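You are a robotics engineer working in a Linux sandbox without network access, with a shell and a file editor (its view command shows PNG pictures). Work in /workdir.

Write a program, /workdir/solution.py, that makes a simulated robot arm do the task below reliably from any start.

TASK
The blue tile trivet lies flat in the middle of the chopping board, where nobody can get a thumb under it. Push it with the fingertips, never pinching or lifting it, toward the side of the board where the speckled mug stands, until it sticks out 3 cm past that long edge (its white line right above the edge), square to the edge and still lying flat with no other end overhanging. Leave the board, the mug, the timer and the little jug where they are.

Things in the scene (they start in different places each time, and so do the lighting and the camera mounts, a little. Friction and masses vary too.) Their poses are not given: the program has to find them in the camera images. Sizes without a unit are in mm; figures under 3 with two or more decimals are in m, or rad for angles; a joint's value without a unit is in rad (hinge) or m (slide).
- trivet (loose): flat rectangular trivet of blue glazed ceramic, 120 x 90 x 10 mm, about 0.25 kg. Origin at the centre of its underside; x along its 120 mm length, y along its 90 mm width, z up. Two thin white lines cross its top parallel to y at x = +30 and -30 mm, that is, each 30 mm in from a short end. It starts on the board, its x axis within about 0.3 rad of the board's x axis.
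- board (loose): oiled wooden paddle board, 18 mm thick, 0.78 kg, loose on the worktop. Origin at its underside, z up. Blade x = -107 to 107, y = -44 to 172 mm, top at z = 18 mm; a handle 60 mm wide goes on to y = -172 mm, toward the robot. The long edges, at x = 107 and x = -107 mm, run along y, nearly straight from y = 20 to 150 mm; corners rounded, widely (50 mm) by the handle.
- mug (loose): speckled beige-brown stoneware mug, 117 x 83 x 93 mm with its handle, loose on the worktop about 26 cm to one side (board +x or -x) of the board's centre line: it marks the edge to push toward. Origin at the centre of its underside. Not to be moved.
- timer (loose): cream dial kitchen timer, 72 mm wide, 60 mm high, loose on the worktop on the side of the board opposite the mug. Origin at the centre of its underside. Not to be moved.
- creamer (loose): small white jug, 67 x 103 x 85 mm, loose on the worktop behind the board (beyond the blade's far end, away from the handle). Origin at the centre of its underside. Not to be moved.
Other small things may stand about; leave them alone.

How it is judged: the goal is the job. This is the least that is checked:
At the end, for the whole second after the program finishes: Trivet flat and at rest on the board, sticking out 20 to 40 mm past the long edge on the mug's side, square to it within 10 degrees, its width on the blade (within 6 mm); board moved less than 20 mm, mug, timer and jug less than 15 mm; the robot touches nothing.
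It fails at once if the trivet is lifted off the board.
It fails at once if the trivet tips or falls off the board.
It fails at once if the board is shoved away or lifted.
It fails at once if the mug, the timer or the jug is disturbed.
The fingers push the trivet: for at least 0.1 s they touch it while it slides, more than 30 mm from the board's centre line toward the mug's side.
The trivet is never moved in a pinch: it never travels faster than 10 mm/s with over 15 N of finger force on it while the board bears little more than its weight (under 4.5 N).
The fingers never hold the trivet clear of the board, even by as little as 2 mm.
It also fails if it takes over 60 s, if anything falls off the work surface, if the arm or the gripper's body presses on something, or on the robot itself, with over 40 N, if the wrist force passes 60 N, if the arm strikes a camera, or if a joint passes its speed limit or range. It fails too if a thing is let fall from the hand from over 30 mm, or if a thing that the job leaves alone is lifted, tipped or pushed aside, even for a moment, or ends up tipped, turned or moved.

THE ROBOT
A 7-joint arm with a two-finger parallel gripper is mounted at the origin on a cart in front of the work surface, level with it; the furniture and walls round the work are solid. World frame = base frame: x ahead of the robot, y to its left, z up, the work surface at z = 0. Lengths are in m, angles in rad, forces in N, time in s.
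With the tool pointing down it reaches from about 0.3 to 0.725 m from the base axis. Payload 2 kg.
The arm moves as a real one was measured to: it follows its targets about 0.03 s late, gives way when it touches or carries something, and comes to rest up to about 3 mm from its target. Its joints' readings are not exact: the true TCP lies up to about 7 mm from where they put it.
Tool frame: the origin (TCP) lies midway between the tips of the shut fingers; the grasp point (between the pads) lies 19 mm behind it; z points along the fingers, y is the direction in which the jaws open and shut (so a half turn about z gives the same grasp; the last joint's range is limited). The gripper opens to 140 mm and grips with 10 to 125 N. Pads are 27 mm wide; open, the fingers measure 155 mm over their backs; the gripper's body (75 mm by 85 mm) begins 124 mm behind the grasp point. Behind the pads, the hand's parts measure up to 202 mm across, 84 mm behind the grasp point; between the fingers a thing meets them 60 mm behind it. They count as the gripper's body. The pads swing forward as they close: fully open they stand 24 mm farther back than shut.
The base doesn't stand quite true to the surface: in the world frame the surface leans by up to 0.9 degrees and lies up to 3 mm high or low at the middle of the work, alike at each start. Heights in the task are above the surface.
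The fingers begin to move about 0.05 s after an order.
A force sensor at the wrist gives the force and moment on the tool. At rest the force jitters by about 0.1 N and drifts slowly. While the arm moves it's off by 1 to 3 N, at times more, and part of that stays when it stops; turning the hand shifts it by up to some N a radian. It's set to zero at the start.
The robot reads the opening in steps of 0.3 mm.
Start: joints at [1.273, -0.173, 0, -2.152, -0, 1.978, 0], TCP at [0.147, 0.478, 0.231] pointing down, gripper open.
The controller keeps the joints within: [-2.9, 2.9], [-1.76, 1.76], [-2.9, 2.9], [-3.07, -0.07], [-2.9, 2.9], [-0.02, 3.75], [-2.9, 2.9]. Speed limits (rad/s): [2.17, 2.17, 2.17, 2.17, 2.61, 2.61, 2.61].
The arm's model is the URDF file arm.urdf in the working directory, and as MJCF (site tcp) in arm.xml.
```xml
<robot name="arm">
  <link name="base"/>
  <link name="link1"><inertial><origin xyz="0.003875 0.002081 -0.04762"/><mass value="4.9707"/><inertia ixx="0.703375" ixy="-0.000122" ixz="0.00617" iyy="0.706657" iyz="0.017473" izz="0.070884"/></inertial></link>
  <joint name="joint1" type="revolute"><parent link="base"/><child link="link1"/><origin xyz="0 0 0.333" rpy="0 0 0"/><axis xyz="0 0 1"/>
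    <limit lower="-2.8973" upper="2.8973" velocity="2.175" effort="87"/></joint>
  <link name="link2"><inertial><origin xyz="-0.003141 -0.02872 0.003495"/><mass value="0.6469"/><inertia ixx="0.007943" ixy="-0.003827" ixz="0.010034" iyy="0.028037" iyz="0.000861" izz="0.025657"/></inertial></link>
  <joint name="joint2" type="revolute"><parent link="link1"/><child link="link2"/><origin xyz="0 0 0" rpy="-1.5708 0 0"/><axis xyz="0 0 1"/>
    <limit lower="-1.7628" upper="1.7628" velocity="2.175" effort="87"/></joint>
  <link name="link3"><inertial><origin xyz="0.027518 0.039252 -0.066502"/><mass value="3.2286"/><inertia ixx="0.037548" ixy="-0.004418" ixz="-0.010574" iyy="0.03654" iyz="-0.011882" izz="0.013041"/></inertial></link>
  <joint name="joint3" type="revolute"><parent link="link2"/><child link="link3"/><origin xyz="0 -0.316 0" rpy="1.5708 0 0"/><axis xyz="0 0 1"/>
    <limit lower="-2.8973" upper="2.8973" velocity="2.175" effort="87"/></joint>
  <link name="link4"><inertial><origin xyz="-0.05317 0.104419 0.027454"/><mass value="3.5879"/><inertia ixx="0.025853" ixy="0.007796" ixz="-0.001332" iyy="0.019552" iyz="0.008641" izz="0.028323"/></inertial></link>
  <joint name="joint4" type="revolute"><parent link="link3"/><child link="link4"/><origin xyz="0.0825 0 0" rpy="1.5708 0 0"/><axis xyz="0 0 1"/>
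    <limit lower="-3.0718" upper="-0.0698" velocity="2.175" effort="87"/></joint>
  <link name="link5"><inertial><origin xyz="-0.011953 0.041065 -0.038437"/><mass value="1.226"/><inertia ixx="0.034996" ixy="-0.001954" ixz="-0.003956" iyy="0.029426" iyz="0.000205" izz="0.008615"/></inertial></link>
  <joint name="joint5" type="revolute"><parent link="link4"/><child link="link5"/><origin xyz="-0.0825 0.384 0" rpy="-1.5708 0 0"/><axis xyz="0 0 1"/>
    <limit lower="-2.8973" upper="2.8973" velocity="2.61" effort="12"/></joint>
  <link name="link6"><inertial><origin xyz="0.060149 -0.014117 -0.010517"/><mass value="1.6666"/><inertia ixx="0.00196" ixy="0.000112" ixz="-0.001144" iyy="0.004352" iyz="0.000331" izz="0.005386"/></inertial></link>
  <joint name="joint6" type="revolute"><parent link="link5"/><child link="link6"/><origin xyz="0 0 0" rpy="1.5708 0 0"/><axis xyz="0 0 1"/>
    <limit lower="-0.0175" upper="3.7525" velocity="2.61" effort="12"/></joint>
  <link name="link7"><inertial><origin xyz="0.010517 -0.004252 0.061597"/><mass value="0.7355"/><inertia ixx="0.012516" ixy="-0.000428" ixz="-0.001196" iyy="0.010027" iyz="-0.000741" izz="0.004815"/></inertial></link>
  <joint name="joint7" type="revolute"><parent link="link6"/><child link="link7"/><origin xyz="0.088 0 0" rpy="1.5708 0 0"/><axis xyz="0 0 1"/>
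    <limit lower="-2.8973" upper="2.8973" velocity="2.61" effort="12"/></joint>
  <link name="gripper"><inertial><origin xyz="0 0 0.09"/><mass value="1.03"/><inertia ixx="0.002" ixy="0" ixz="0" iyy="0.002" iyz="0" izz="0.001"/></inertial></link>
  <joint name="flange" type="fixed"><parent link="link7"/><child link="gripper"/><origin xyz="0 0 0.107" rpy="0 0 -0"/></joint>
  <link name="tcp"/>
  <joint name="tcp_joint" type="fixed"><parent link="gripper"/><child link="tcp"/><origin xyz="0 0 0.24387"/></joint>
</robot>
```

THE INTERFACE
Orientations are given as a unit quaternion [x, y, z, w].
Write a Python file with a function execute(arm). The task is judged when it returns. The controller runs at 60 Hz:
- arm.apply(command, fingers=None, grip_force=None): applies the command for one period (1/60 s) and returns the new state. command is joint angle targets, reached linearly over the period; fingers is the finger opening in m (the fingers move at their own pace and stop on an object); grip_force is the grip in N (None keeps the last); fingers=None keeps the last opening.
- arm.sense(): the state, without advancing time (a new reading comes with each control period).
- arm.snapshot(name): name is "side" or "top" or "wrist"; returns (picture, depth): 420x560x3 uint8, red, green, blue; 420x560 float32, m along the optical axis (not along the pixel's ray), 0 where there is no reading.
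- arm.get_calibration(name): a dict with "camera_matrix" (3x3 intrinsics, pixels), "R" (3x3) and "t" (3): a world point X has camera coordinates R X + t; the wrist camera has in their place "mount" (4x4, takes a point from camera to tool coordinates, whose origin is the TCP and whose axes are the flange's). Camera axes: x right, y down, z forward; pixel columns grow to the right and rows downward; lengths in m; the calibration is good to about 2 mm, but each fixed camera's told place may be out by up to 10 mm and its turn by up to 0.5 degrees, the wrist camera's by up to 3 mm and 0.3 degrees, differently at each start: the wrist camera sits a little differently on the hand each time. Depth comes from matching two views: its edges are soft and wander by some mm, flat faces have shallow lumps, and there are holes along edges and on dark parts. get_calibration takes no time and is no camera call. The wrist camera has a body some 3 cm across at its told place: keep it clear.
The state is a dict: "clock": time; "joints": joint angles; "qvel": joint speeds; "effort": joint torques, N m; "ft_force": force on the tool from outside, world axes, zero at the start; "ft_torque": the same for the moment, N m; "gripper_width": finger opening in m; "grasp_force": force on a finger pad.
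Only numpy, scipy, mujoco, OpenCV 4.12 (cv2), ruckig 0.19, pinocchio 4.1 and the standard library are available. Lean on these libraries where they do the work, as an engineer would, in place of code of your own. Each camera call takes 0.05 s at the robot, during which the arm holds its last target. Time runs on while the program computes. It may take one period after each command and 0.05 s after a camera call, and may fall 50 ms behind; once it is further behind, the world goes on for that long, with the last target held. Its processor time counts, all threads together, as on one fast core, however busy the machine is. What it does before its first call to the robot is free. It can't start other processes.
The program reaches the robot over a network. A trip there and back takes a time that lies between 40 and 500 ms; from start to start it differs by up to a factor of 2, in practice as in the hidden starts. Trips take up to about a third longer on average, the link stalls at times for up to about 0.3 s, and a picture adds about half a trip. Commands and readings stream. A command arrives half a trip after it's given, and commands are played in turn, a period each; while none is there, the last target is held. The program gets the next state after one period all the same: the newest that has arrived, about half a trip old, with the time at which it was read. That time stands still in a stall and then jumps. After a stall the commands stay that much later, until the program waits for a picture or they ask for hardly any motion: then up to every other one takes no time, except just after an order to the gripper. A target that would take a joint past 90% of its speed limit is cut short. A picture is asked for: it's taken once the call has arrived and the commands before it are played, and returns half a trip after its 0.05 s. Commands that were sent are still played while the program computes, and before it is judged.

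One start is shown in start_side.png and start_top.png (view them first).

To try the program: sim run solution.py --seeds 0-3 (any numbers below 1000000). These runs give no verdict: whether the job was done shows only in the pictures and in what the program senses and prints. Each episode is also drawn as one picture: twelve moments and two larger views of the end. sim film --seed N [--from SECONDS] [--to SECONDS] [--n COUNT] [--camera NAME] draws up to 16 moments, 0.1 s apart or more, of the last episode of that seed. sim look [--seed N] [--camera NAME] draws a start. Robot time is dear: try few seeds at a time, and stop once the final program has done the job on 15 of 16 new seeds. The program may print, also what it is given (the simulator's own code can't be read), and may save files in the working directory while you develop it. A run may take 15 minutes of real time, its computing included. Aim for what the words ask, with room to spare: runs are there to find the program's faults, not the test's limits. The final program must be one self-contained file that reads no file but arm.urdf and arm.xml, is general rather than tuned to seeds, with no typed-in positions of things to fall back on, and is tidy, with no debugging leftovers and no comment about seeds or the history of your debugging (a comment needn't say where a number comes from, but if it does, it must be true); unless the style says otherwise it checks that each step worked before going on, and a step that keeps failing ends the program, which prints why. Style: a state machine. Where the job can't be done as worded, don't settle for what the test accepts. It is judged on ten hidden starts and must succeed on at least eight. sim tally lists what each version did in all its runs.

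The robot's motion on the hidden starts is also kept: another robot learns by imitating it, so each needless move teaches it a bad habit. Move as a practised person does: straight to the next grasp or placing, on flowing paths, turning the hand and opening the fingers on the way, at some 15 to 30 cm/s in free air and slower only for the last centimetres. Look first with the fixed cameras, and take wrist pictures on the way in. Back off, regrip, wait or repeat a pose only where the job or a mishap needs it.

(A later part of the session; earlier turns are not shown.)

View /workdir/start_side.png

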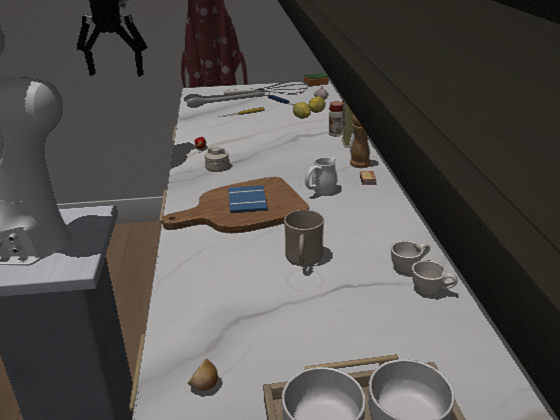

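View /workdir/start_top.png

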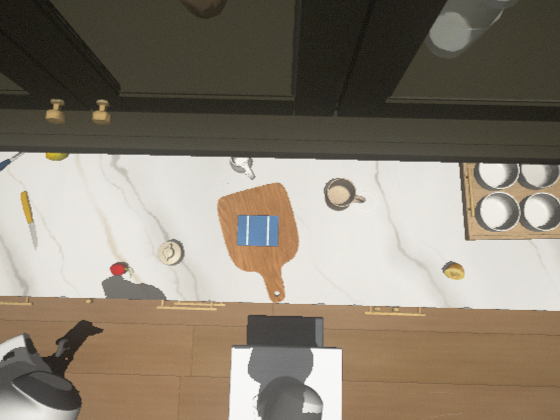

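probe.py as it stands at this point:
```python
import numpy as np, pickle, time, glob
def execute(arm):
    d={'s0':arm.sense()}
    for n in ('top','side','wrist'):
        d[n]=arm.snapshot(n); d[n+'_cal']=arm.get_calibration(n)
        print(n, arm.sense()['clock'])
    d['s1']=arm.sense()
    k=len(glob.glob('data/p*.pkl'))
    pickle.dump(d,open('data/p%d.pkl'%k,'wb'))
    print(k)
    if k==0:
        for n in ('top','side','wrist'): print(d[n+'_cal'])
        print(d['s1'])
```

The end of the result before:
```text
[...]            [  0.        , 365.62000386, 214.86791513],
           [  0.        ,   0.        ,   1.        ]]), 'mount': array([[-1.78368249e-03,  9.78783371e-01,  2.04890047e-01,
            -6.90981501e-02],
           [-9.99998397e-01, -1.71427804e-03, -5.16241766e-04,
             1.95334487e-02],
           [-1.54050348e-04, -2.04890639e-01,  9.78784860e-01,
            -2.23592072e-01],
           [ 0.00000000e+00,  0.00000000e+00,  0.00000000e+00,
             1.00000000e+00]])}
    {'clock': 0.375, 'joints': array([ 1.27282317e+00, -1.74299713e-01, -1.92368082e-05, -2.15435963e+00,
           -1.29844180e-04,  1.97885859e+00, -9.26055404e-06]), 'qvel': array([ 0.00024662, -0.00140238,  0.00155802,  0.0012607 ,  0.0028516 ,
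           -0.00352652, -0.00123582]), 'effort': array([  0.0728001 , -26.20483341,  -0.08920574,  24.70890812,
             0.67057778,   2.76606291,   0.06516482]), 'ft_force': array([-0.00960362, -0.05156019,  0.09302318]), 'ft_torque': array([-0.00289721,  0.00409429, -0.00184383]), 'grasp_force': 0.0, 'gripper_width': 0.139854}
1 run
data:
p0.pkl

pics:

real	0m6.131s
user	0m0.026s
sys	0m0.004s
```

```bash
cd /workdir; sim run probe.py --seeds 1-11 | grep -v -e peaks -e printed | tr '\n' ' '; ls data pics
cat > view.py <<'E'
import pickle,numpy as np,cv2,glob
D=[pickle.load(open(f'data/p{k}.pkl','rb')) for k in range(12)]
def grid(ims,n): return np.vstack([np.hstack(ims[i:i+n]) for i in range(0,len(ims),n)])
cv2.imwrite('pics/tops.png',grid([cv2.resize(d['top'][0][130:330,110:430,::-1],None,fx=1.8,fy=1.8,interpolation=cv2.INTER_CUBIC) for d in D],3))
cv2.imwrite('pics/sides.png',grid([cv2.resize(d['side'][0][100:340,130:450,::-1],None,fx=1.8,fy=1.8,interpolation=cv2.INTER_CUBIC) for d in D],3))
cv2.imwrite('pics/w.png',D[0]['wrist'][0][...,::-1])
for d in D:
    print([np.round(-d[n+'_cal']['R'].T@d[n+'_cal']['t'],3) for n in('top','side')])
E
python view.py
```

```text
seed 1: ran (1.63 s)     top 0.0917     side 0.2083     wrist 0.3167     3 seed 2: ran (1.63 s)     top 0.0917     side 0.2083     wrist 0.3167     1 seed 3: ran (1.63 s)     top 0.0917     side 0.2083     wrist 0.3167     2 seed 4: ran (1.64 s)     top 0.1     side 0.2083     wrist 0.325     4 seed 5: ran (1.66 s)     top 0.0917     side 0.2167     wrist 0.3417     6 seed 6: ran (1.63 s)     top 0.0917     side 0.2083     wrist 0.3167     5 seed 7: ran (1.69 s)     top 0.1     side 0.2333     wrist 0.3667     7 seed 8: ran (1.72 s)     top 0.1167     side 0.2583     wrist 0.3917     8 seed 9: ran (1.63 s)     top 0.0833     side 0.2083     wrist 0.3167     9 seed 10: ran (1.7 s)     top 0.1083     side 0.2333     wrist 0.375     10 seed 11: ran (1.64 s)     top 0.0917     side 0.2083     wrist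 0.325     11 11 run data:
p0.pkl
p1.pkl
p10.pkl
p11.pkl
p2.pkl
p3.pkl
p4.pkl
p5.pkl
p6.pkl
p7.pkl
p8.pkl
p9.pkl

pics:
[array([0.362, 0.032, 1.343]), array([ 0.438, -1.144,  0.628])]
[array([0.347, 0.013, 1.368]), array([ 0.461, -1.142,  0.648])]
[array([0.362, 0.013, 1.362]), array([ 0.437, -1.143,  0.645])]
[array([0.357, 0.023, 1.335]), array([ 0.455, -1.14 ,  0.652])]
[array([0.36 , 0.021, 1.33 ]), array([ 0.444, -1.14 ,  0.653])]
[array([0.342, 0.002, 1.365]), array([ 0.439, -1.146,  0.656])]
[array([0.336, 0.02 , 1.361]), array([ 0.464, -1.15 ,  0.64 ])]
[array([0.357, 0.03 , 1.333]), array([ 0.438, -1.161,  0.625])]
[array([0.334, 0.024, 1.357]), array([ 0.465, -1.138,  0.648])]
[array([0.336, 0.017, 1.361]), array([ 0.456, -1.163,  0.634])]
[array([0.349, 0.014, 1.366]), array([ 0.452, -1.12 ,  0.631])]
[array([0.334, 0.019, 1.335]), array([ 0.444, -1.147,  0.638])]
```

View /workdir/pics/tops.png

View /workdir/pics/sides.png

View /workdir/pics/w.png

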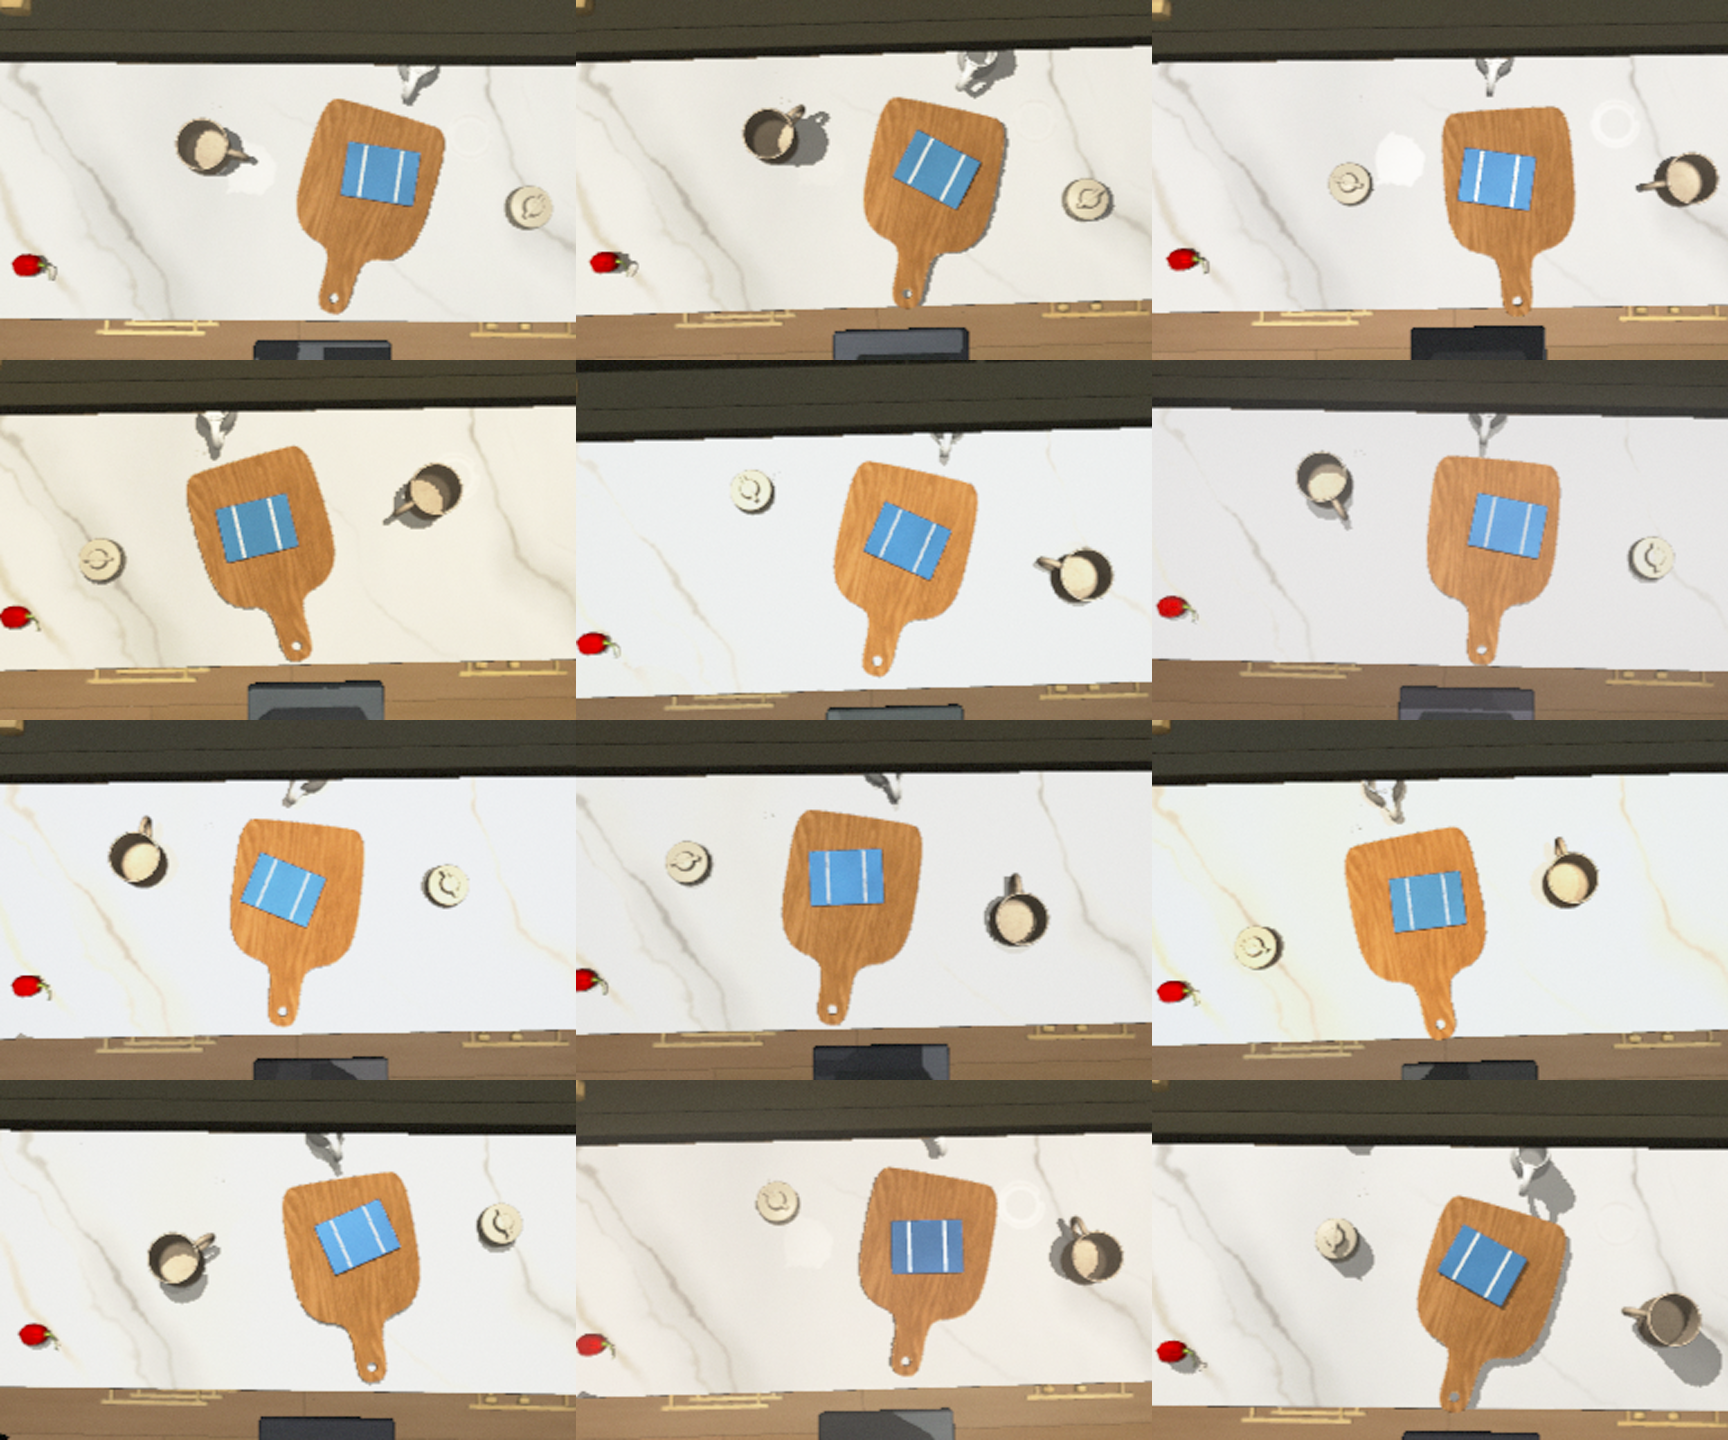

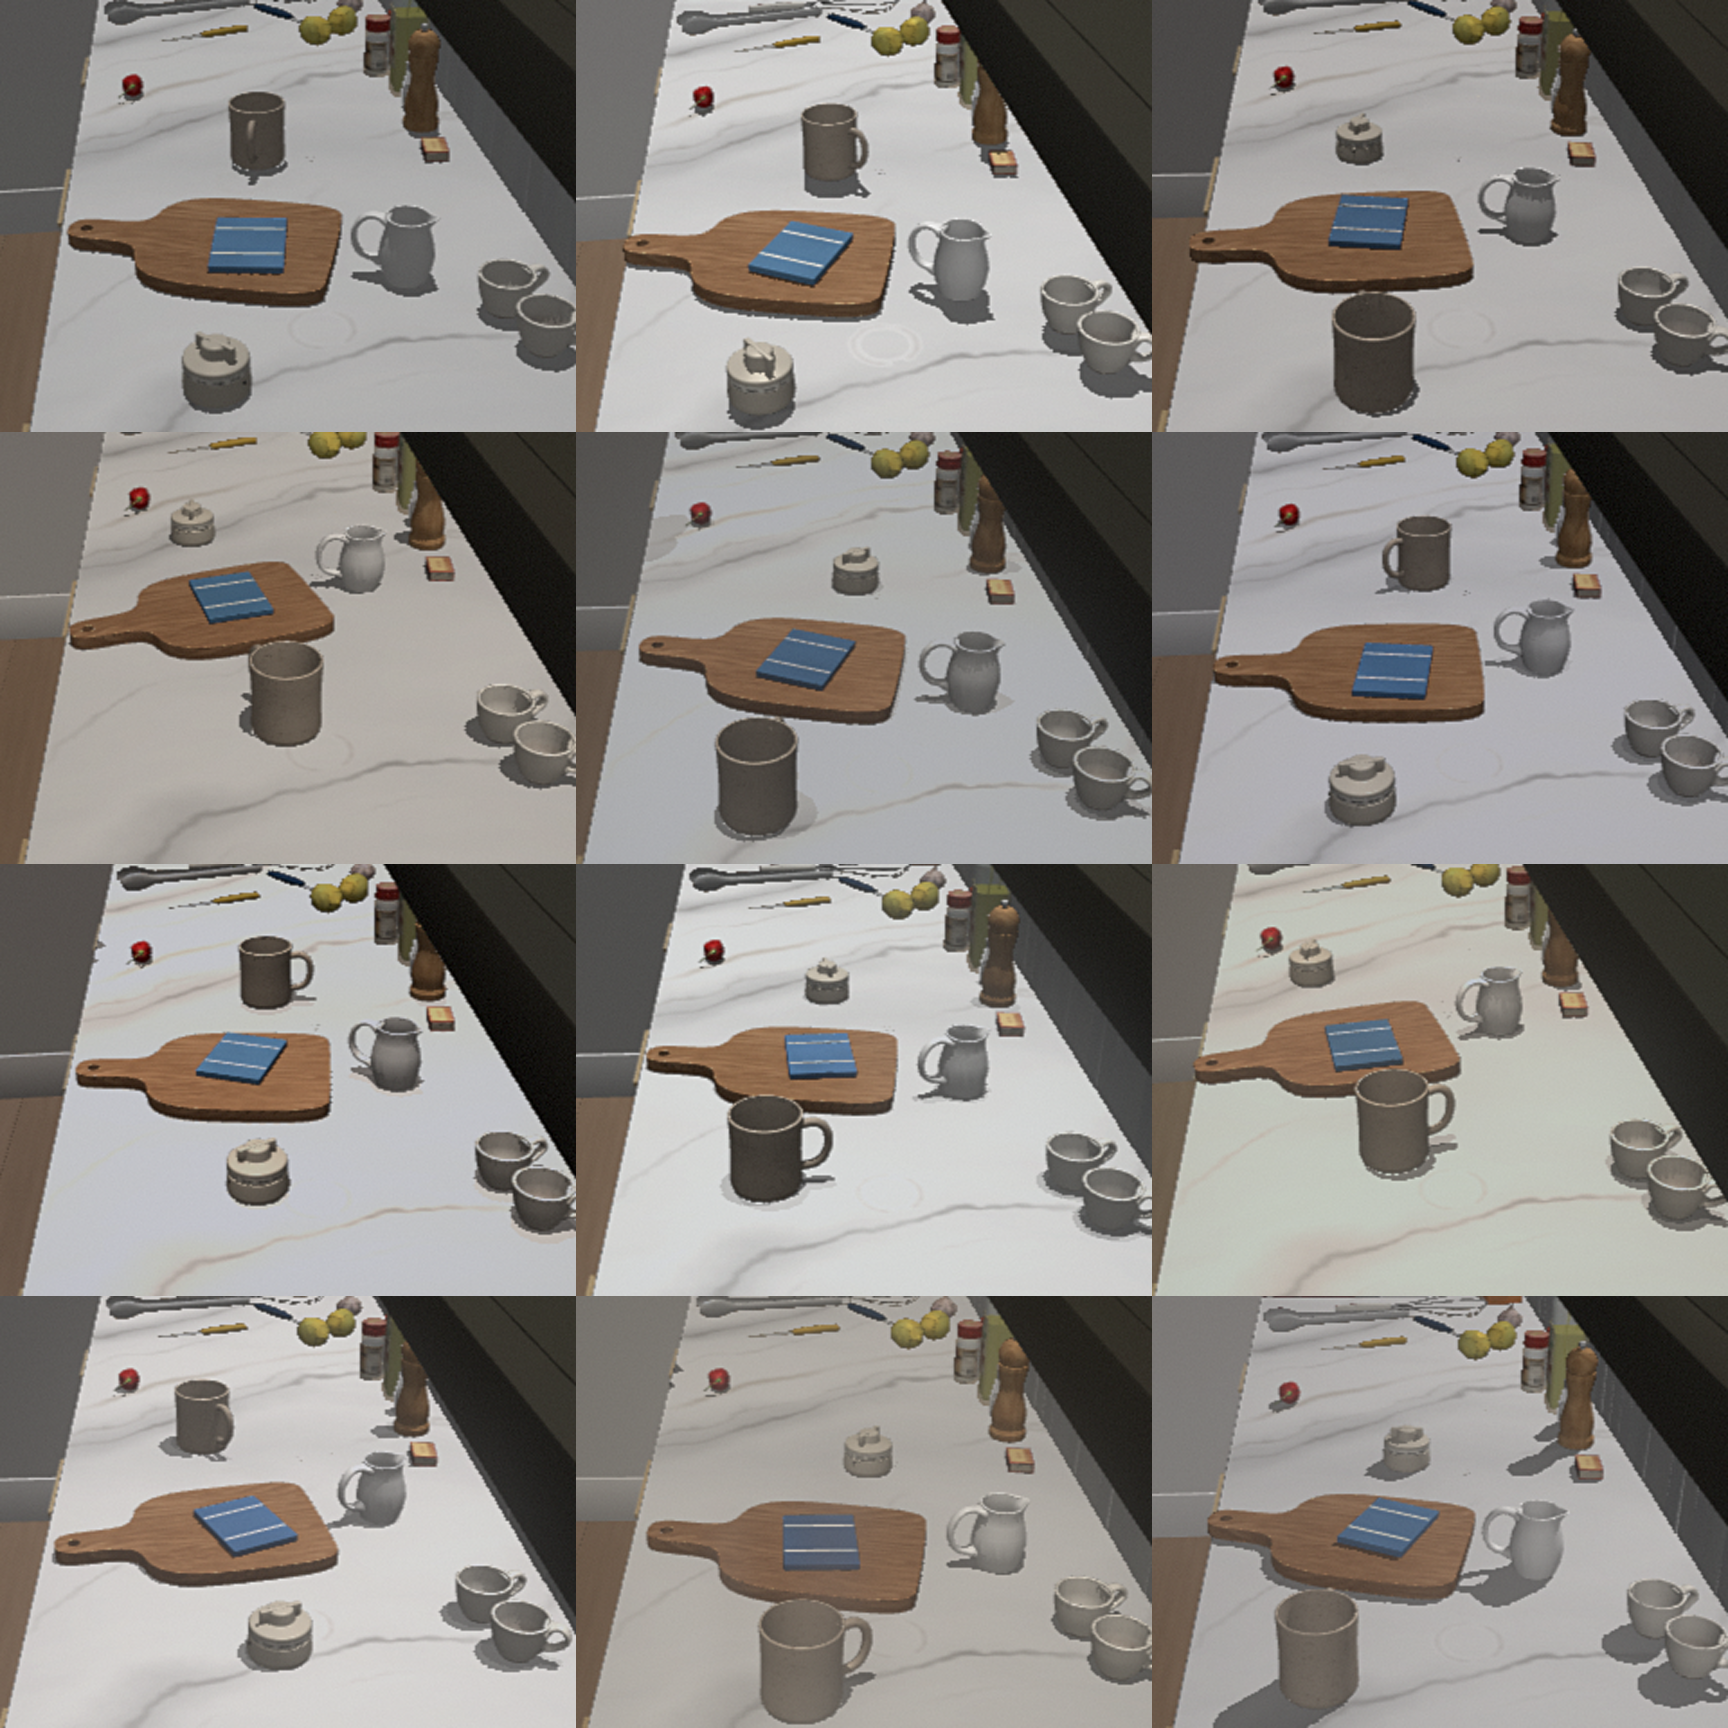

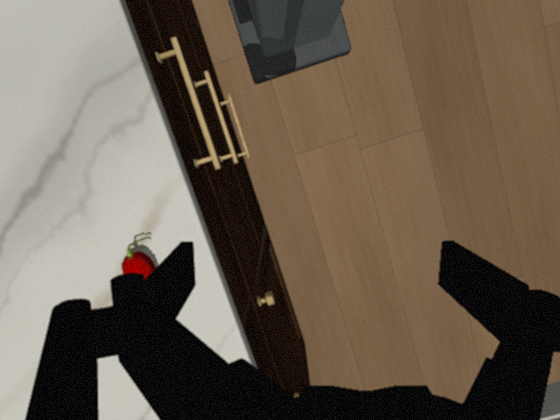

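```bash
cd /workdir; cat > geo.py <<'E'
import pickle,numpy as np,cv2
D=[pickle.load(open(f'data/p{k}.pkl','rb')) for k in range(12)]
def cloud(d,n):
    rgb,z=d[n];c=d[n+'_cal'];K=c['camera_matrix']
    v,u=np.mgrid[:420,:560]
    P=np.stack([(u-K[0,2])/K[0,0]*z,(v-K[1,2])/K[1,1]*z,z],-1)
    return (P-c['t'])@c['R'],z>0
def grid(ims,n): return np.vstack([np.hstack(ims[i:i+n]) for i in range(0,len(ims),n)])
if __name__=='__main__':
    im=np.zeros((750,750,3),np.uint8)
    for n,col in(('top',(0,255,0)),('side',(0,128,255))):
        P,ok=cloud(D[0],n);P=P[ok];P=P[abs(P[:,1])<.5]
        u=((P[:,0]+.2)*500).astype(int);v=((1.2-P[:,2])*500).astype(int);m=(u>=0)&(u<750)&(v>=0)&(v<750)
        im[v[m],u[m]]=col
    for a in np.arange(-.2,1.3,.1):
        cv2.putText(im,'%.1f'%a,(int((a+.2)*500),745),0,.4,(255,255,255));cv2.line(im,(int((a+.2)*500),0),(int((a+.2)*500),750),(60,60,60))
        cv2.putText(im,'%.1f'%a,(0,int((1.2-a)*500)),0,.4,(255,255,255));cv2.line(im,(0,int((1.2-a)*500)),(750,int((1.2-a)*500)),(60,60,60))
    cv2.imwrite('pics/xz.png',im)
    ims=[]
    for d in D[:6]:
      for n in ('top','side'):
        P,ok=cloud(d,n)
        h=cv2.applyColorMap(np.clip((P[...,2]+.02)/.12*255,0,255).astype(np.uint8),cv2.COLORMAP_TURBO);h[~ok]=0
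        ims.append(cv2.resize(h[130:330,130:430],None,fx=1.5,fy=1.5,interpolation=0))
    cv2.imwrite('pics/h.png',grid(ims,4))
E
python geo.py
```

View /workdir/pics/xz.png

View /workdir/pics/h.png

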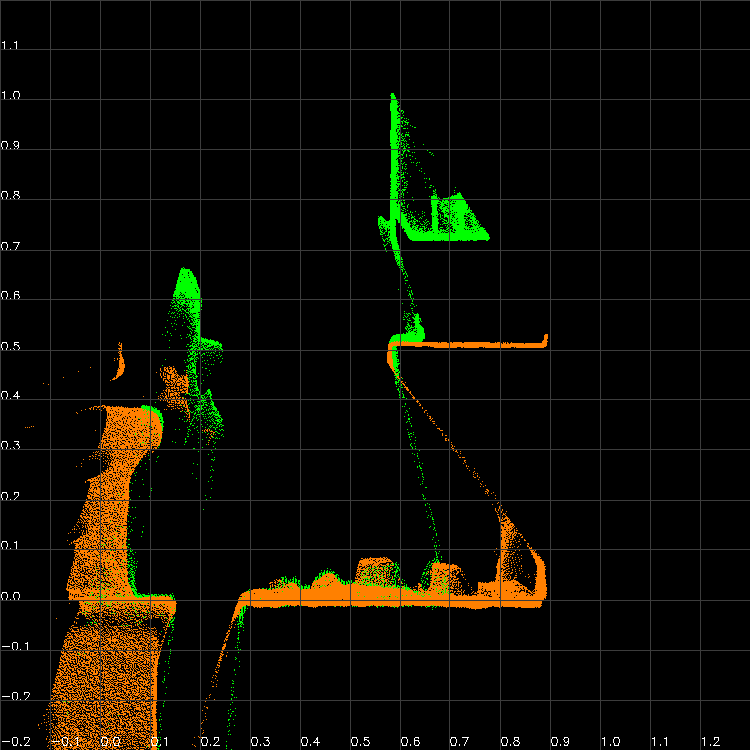

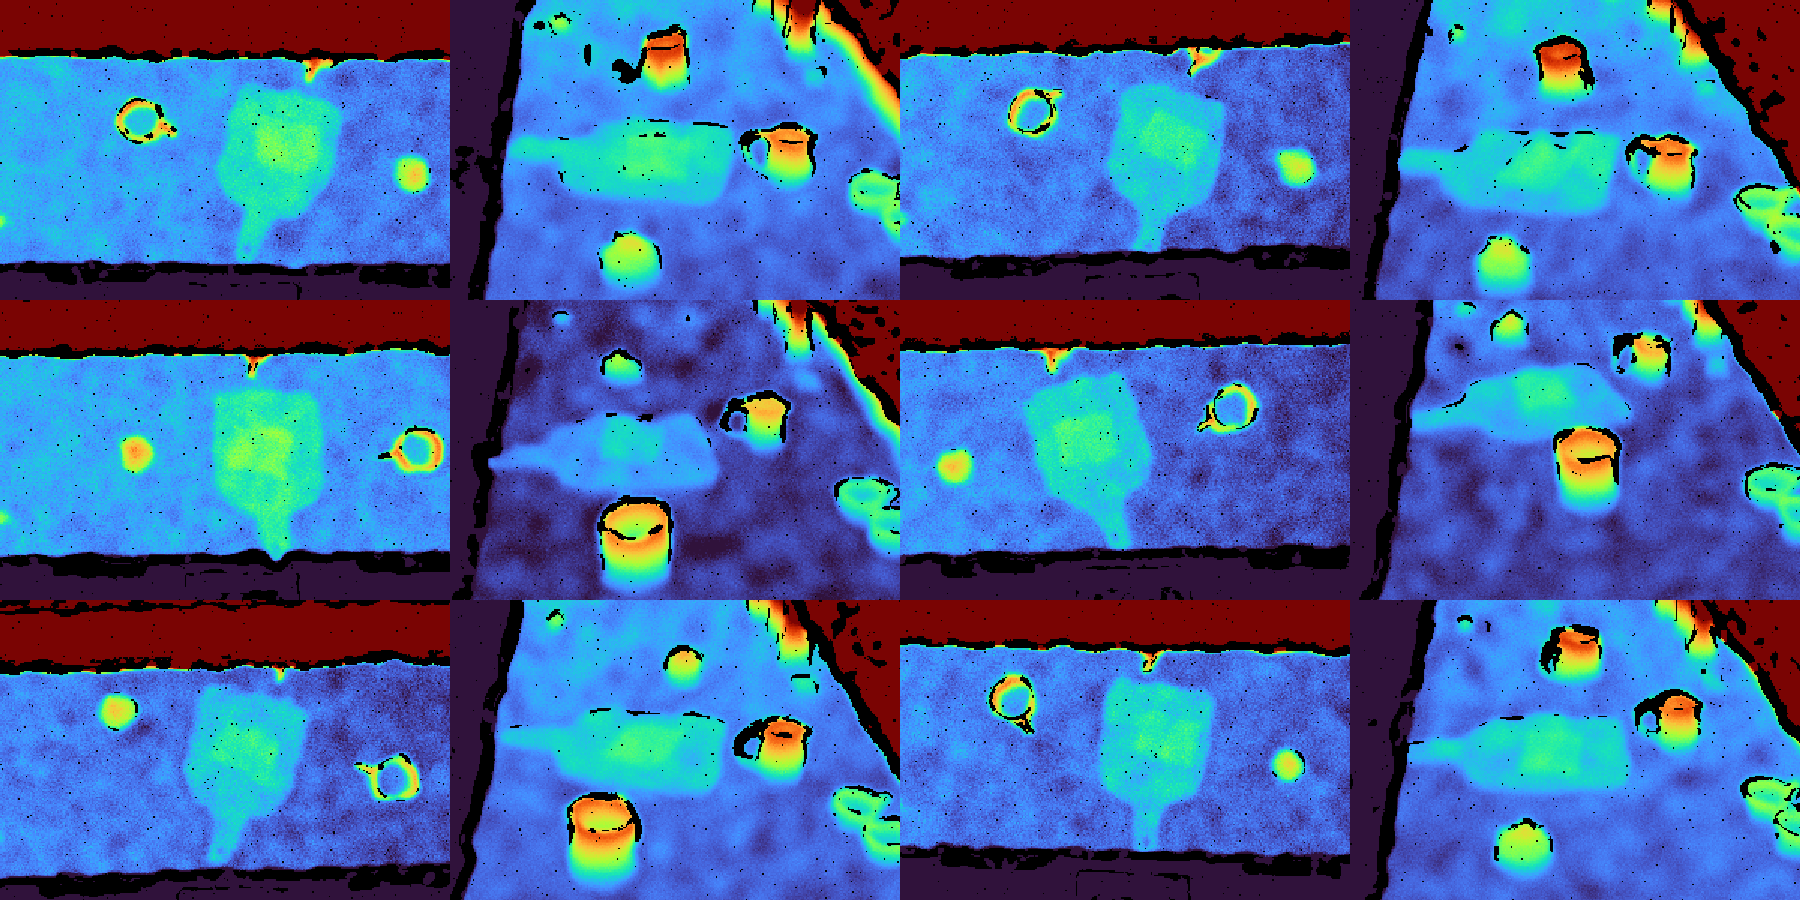

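```bash
cd /workdir; cat > g2.py <<'E'
from geo import *
def ortho(d,n,z,x0=.2,x1=.75,y0=-.4,y1=.4,r=.001):
    c=d[n+'_cal'];K=c['camera_matrix']
    H=K@np.c_[c['R'][:,0],c['R'][:,1],c['R'][:,2]*z+c['t']]
    A=np.array([[0,-r,x1],[-r,0,y1],[0,0,1]])
    return cv2.warpPerspective(d[n][0],H@A,(int((y1-y0)/r),int((x1-x0)/r)),flags=cv2.INTER_LINEAR|cv2.WARP_INVERSE_MAP),A
for k,d in enumerate(D):
    im,A=ortho(d,'top',.028);hsv=cv2.cvtColor(im,cv2.COLOR_RGB2HSV)
    b=((hsv[...,0]>90)&(hsv[...,0]<125)&(hsv[...,1]>70)&(hsv[...,2]>70)).astype(np.uint8);b[450:]=0
    b=cv2.morphologyEx(b,cv2.MORPH_CLOSE,np.ones((11,11)))
    c=max(cv2.findContours(b,0,1)[0],key=cv2.contourArea);r=cv2.minAreaRect(c)
    w=hsv[int(r[0][1])+70,int(r[0][0])]
    P,ok=cloud(d,'top');Q=P[ok&(P[...,2]>.45)&(P[...,2]<.56)&(abs(P[...,1])<.3)&(P[...,0]>.4)]
    P,ok=cloud(d,'side');S=P[ok&(P[...,2]>.3)&(P[...,2]<.5)&(abs(P[...,1])<.3)&(P[...,0]>.4)&(P[...,0]<.59)]
    print(k,np.round(A@[*r[0],1],3)[:2],np.round(r[1]),round(r[2]),hsv[int(r[0][1]),int(r[0][0])],w,'cab x',np.percentile(Q[:,0],[1,5]).round(3),np.percentile(S[:,0],[1,50]).round(3),'z',np.percentile(S[:,2],[.5,5]).round(3))
    if k==2: cv2.imwrite('pics/o.png',cv2.resize(ortho(d,'top',.018)[0][60:500,200:600,::-1],None,fx=2,fy=2))
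E
python g2.py
```

View /workdir/pics/o.png

```text
0 [ 0.516 -0.076] [118.  88.] 9 [103 131 198] [ 15 155 189] cab x [0.583 0.586] [0.577 0.579] z [0.463 0.469]
1 [ 0.506 -0.055] [119.  89.] 29 [102 132 187] [ 15 159 185] cab x [0.585 0.587] [0.58  0.584] z [0.475 0.479]
2 [ 0.486 -0.032] [119.  89.] 9 [104 133 225] [ 14 151 188] cab x [0.578 0.58 ] [0.583 0.586] z [0.46  0.468]
3 [0.489 0.116] [ 88. 118.] 78 [101 132 182] [ 15 157 196] cab x [0.571 0.574] [0.582 0.585] z [0.467 0.472]
4 [ 0.503 -0.013] [117.  88.] 26 [103 144 214] [ 16 156 222] cab x [0.57  0.572] [0.575 0.579] z [0.466 0.475]
5 [ 0.506 -0.06 ] [118.  88.] 10 [104 125 221] [ 14 134 209] cab x [0.576 0.578] [0.581 0.585] z [0.473 0.479]
6 [0.511 0.07 ] [118.  88.] 23 [102 135 227] [ 15 158 224] cab x [0.576 0.579] [0.57  0.574] z [0.479 0.482]
7 [0.521 0.07 ] [ 89. 118.] 88 [103 141 221] [ 15 161 185] cab x [0.577 0.579] [0.57  0.574] z [0.461 0.469]
8 [0.496 0.073] [ 88. 118.] 85 [101 131 205] [ 14 174 207] cab x [0.578 0.58 ] [0.579 0.583] z [0.466 0.473]
9 [ 0.538 -0.034] [ 89. 119.] 66 [103 135 233] [ 15 162 192] cab x [0.588 0.59 ] [0.57  0.574] z [0.469 0.474]
10 [ 0.507 -0.058] [116.  87.] 1 [106 112 176] [ 14 145 190] cab x [0.579 0.581] [0.575 0.58 ] z [0.476 0.482]
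11 [ 0.491 -0.003] [119.  89.] 29 [104 140 190] [ 15 158 177] cab x [0.567 0.57 ] [0.577 0.579] z [0.477 0.482]
```

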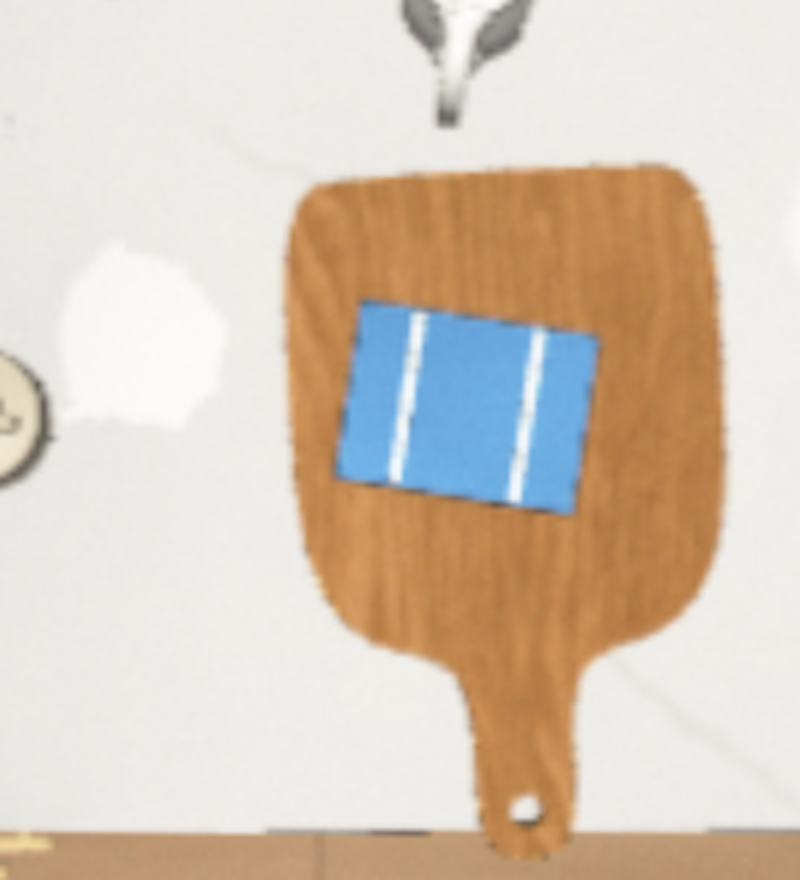

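```bash
cd /workdir; cat > probe2.py <<'E'
import numpy as np, pickle, mujoco
from scipy.spatial.transform import Rotation as Ro
m=mujoco.MjModel.from_xml_path('arm.xml');dd=mujoco.MjData(m)
def fk(q):
    dd.qpos[:]=q;mujoco.mj_kinematics(m,dd);mujoco.mj_comPos(m,dd)
    return dd.site_xpos[0].copy(),dd.site_xmat[0].reshape(3,3).copy()
def ik(q,p,R,n=4):
    q=q.copy();J=np.zeros((6,7))
    for _ in range(n):
        a,B=fk(q);mujoco.mj_jacSite(m,dd,J[:3],J[3:],0)
        e=np.r_[p-a,Ro.from_matrix(R@B.T).as_rotvec()]
        q+=np.linalg.solve(np.vstack([J,np.eye(7)[2]]),np.r_[e,-q[2]*0]) if 0 else np.linalg.pinv(J)@e
    return q
def ori(yaw,pitch): return Ro.from_euler('ZYX',[yaw,-pitch,np.pi]).as_matrix()
def execute(arm):
    out={'log':[],'pics':[]}
    for n in('top','side','wrist'): out[n+'_cal']=arm.get_calibration(n)
    def snap(*ns):
        d={n:arm.snapshot(n) for n in ns};d['s']=arm.sense();out['pics'].append(d)
    snap('wrist','top')
    q=arm.sense()['joints'].copy();p,R=fk(q);x=np.r_[p,1.273,0]
    def go(y,T,f=None):
        nonlocal q,x
        n=int(T*60);y=np.array(y,float)
        for i in range(1,n+1):
            t=i/n;s=t**3*(10-15*t+6*t*t);z=x+(y-x)*s
            q=ik(q,z[:3],ori(z[3],z[4]),2);st=arm.apply(q,fingers=f);out['log'].append((q.copy(),st))
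        x=y
    go([.47,-.14,.16,-1.57,.17],3,.055);snap('wrist')
    go([.49,-.15,.09,-1.7,.17],.8);snap('wrist','side')
    go([.48,-.15,.045,-1.7,.17],.8);snap('wrist','side','top')
    go([.48,-.05,.045,-1.57,.17],2);snap('wrist','side','top')
    go([.48,-.05,.045,-1.57,0],1);snap('wrist','side','top')
    pickle.dump(out,open('data/q.pkl','wb'))
E
sim run probe2.py --seeds 0; cat > g3.py <<'E'
from geo import *
from probe2 import fk
o=pickle.load(open('data/q.pkl','rb'));P=o['pics']
cv2.imwrite('pics/w.png',grid([p['wrist'][0][...,::-1] for p in P],3))
cv2.imwrite('pics/s.png',grid([cv2.resize(np.clip(P[i][n][0][a:a+280,130:430,::-1]*g,0,255).astype(np.uint8),None,fx=2,fy=2) for n,a,g in(('side',0,1.6),('top',80,1.)) for i in(3,4,5)],3))
L=o['log']
for i in range(5,len(L),12):
    q,s=L[i];print(i,round(s['clock'],2),((fk(s['joints'])[0]-fk(L[i-5][0])[0])*1e3).round(1),s['ft_force'].round(1),round(s['gripper_width'],4),((s['joints']-L[i-5][0])*1e3).round(1))
E
python g3.py
```

View /workdir/pics/w.png

View /workdir/pics/s.png

```text
seed 0: ran (10.77 s)
  peaks (forces smoothed over 0.04 s; joint_speed as a share of its limit): {'wrist_N': 1.67, 'joint_speed': 0.43}
seed 0 drawn, picture: /workdir/pics/film_13_0.png
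1 run
5 0.34 [-0.  -0.1 -0.1] [-0.1  0.3  0.3] 0.1399 [-0.   1.2  0.1  1.3 -0.1 -1.6  0.2]
17 0.54 [-0.2  0.5 -0.9] [-0.6  0.5 -0.9] 0.0926 [-0.1  5.2  0.7  3.8  0.2 -1.9  0.9]
29 0.74 [-0.2  1.  -0.5] [-1.5  0.5 -0.2] 0.0551 [-0.2  7.7  0.3  7.9  1.8 -4.8  2.5]
41 0.94 [-0.1  1.2 -0.1] [-0.9  0.  -0.7] 0.0551 [-0.3  9.5 -0.4 10.4  3.3 -6.8  4.3]
53 1.14 [0.2 1.1 0.2] [-0.1  1.5  0.1] 0.0551 [ 0.  10.2 -2.  11.4  4.1 -7.8  6.5]
65 1.34 [0.2 0.6 0.3] [-1.   1.2 -1.6] 0.0551 [ 1.   9.2 -4.3 10.1  4.6 -7.5  8.6]
77 1.54 [-0.2 -0.   0.3] [-0.6  1.5 -0.1] 0.0551 [ 1.9  5.9 -5.9  6.9  4.4 -6.6 10.8]
89 1.74 [-1.1 -0.6  0.1] [0.4 0.4 0.1] 0.0551 [ 0.9  0.7 -5.5  2.7  4.3 -6.1 12.1]
101 1.94 [-2.  -1.1  0.2] [ 1.7 -0.5 -0.5] 0.0551 [-2.  -6.3 -3.4 -2.2  4.7 -5.6 10.9]
113 2.14 [-3.5 -1.2 -0.6] [-1.3  0.4  0.1] 0.0551 [ -5.3 -13.1  -1.4 -10.    4.3  -2.1   8.7]
125 2.34 [-2.6 -0.6 -1.1] [ 0.8  0.1 -0.2] 0.0551 [-5.1 -7.  -0.8 -7.6  4.5  0.9  6.5]
137 2.54 [-2.2 -0.4 -1.3] [-1.4 -1.3  0.1] 0.0551 [-4.3 -5.1 -0.9 -7.2  3.9  2.6  4.3]
149 2.74 [-1.5 -1.4 -1.1] [ 0.6 -0.3 -1.3] 0.0551 [-2.6 -2.4 -1.  -5.3 -2.3  2.9  4.7]
161 2.94 [-0.6 -0.9 -1.1] [ 1.  -0.8 -0.1] 0.0551 [-1.8 -0.9 -0.7 -4.1 -1.7  4.6  2.1]
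173 3.14 [-0.  -0.5 -1.1] [ 0.1 -1.5 -0.2] 0.0551 [-1.1 -0.3 -0.3 -3.8 -1.5  5.6  0.4]
185 3.48 [-0.2 -0.1 -0.8] [-0.3 -0.9  0.1] 0.0551 [-0.5 -1.4 -0.  -4.  -1.6  4.5  0.1]
197 3.68 [-2.8  0.7  2.5] [-0.8 -0.5  1.7] 0.0551 [  0.4 -10.8   0.7  -3.7  -2.2  -8.6   1.7]
209 3.88 [-2.9  0.3 -0.5] [ 0.4 -1.  -0.4] 0.0551 [-0.5 -5.1  0.5 -6.1 -2.7 -2.3  3.3]
221 4.08 [-1.2 -0.  -2.8] [ 0.4 -1.6 -1. ] 0.0551 [-0.6  3.9  0.8 -3.3 -1.7  4.1  2.5]
233 4.55 [ 0.3 -0.1 -1. ] [-0.3 -0.8 -0.5] 0.0551 [-0.6  2.1  0.7 -0.8 -0.9  3.7  0.6]
245 4.75 [-0.8  0.2  1.9] [-0.3 -1.4  1.3] 0.0551 [-0.1 -3.6  1.1  2.1 -0.9 -8.6 -0.4]
257 4.95 [-1.4  0.1  0.3] [ 0.  -0.8 -0.3] 0.0551 [-0.4 -1.2  1.1  0.5 -1.5 -6.   0.1]
269 5.15 [-1.1  0.1 -1.2] [-1.4 -1.2 -1.2] 0.0551 [-0.6  1.7  1.1 -1.  -1.6 -0.3  0.8]
281 5.75 [-0.6  0.  -0.7] [-0.2 -0.9 -0.1] 0.0551 [-0.8  0.8  1.1 -1.  -1.6  0.4  0.7]
293 5.95 [-0.6 -1.  -0.7] [-0.1 -1.1  0. ] 0.0551 [-1.9  1.6  0.1 -0.1 -0.9  0.4 -0.5]
305 6.15 [ 0.3 -1.4 -0.9] [-0.1 -1.   0.2] 0.0551 [-2.1  4.9 -0.2  3.3  2.   0.4 -4.4]
317 6.35 [ 0.4 -0.4 -1.1] [-0.3 -1.3  0.4] 0.0551 [-1.4  4.8 -0.2  3.1  6.3  0.4 -7. ]
329 6.55 [ 0.5 -0.2 -1.1] [-1.1 -1.7 -0.3] 0.0551 [-1.1  4.7 -0.2  2.9  6.   0.9 -6.9]
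341 6.75 [ 0.7  0.1 -1.1] [-0.2 -1.1  0.1] 0.0551 [-0.7  4.6 -0.2  2.4  5.8  1.9 -6.5]
353 6.95 [ 0.8  0.3 -1.2] [-0.5 -1.   0.4] 0.0551 [-0.5  4.5 -0.2  1.8  5.6  3.5 -6. ]
365 7.15 [ 0.9  0.4 -1.3] [ 0.  -0.4  0.7] 0.0551 [-0.5  4.6 -0.2  1.3  5.5  4.6 -5.4]
377 7.35 [ 0.9  0.4 -1.3] [ 0.2 -0.8  0.3] 0.0551 [-0.7  4.5 -0.2  1.3  5.4  4.4 -4.9]
389 7.55 [ 0.9  0.2 -1.3] [ 0.3 -0.5 -0.1] 0.0551 [-1.1  4.5 -0.2  1.3  5.3  4.4 -4.8]
401 8.15 [ 0.8 -0.1 -1.3] [ 0.3 -0.6 -0.1] 0.0551 [-1.4  4.5 -0.4  1.3  5.3  4.4 -4.9]
413 8.35 [ 0.6  0.2 -1.1] [-0.2 -0.6  0.2] 0.0551 [ 1.3  4.6  1.5  1.8 -6.5  1.7 10.1]
425 8.55 [ 0.2 -0.9 -0.5] [ 0.  -0.8 -0.1] 0.0551 [ 0.2  3.3  1.   2.5 -7.9 -1.5 10.6]
437 8.75 [-0.5 -1.2 -0.9] [ 0.4 -0.7 -0.1] 0.0551 [-0.9  2.3  0.7  0.2 -6.9  0.1  8.7]
449 8.95 [-0.2 -1.2 -0.7] [-0.8 -1.6 -0.1] 0.0551 [-1.7  0.2  0.4 -2.6 -3.7  4.3  4.3]
```

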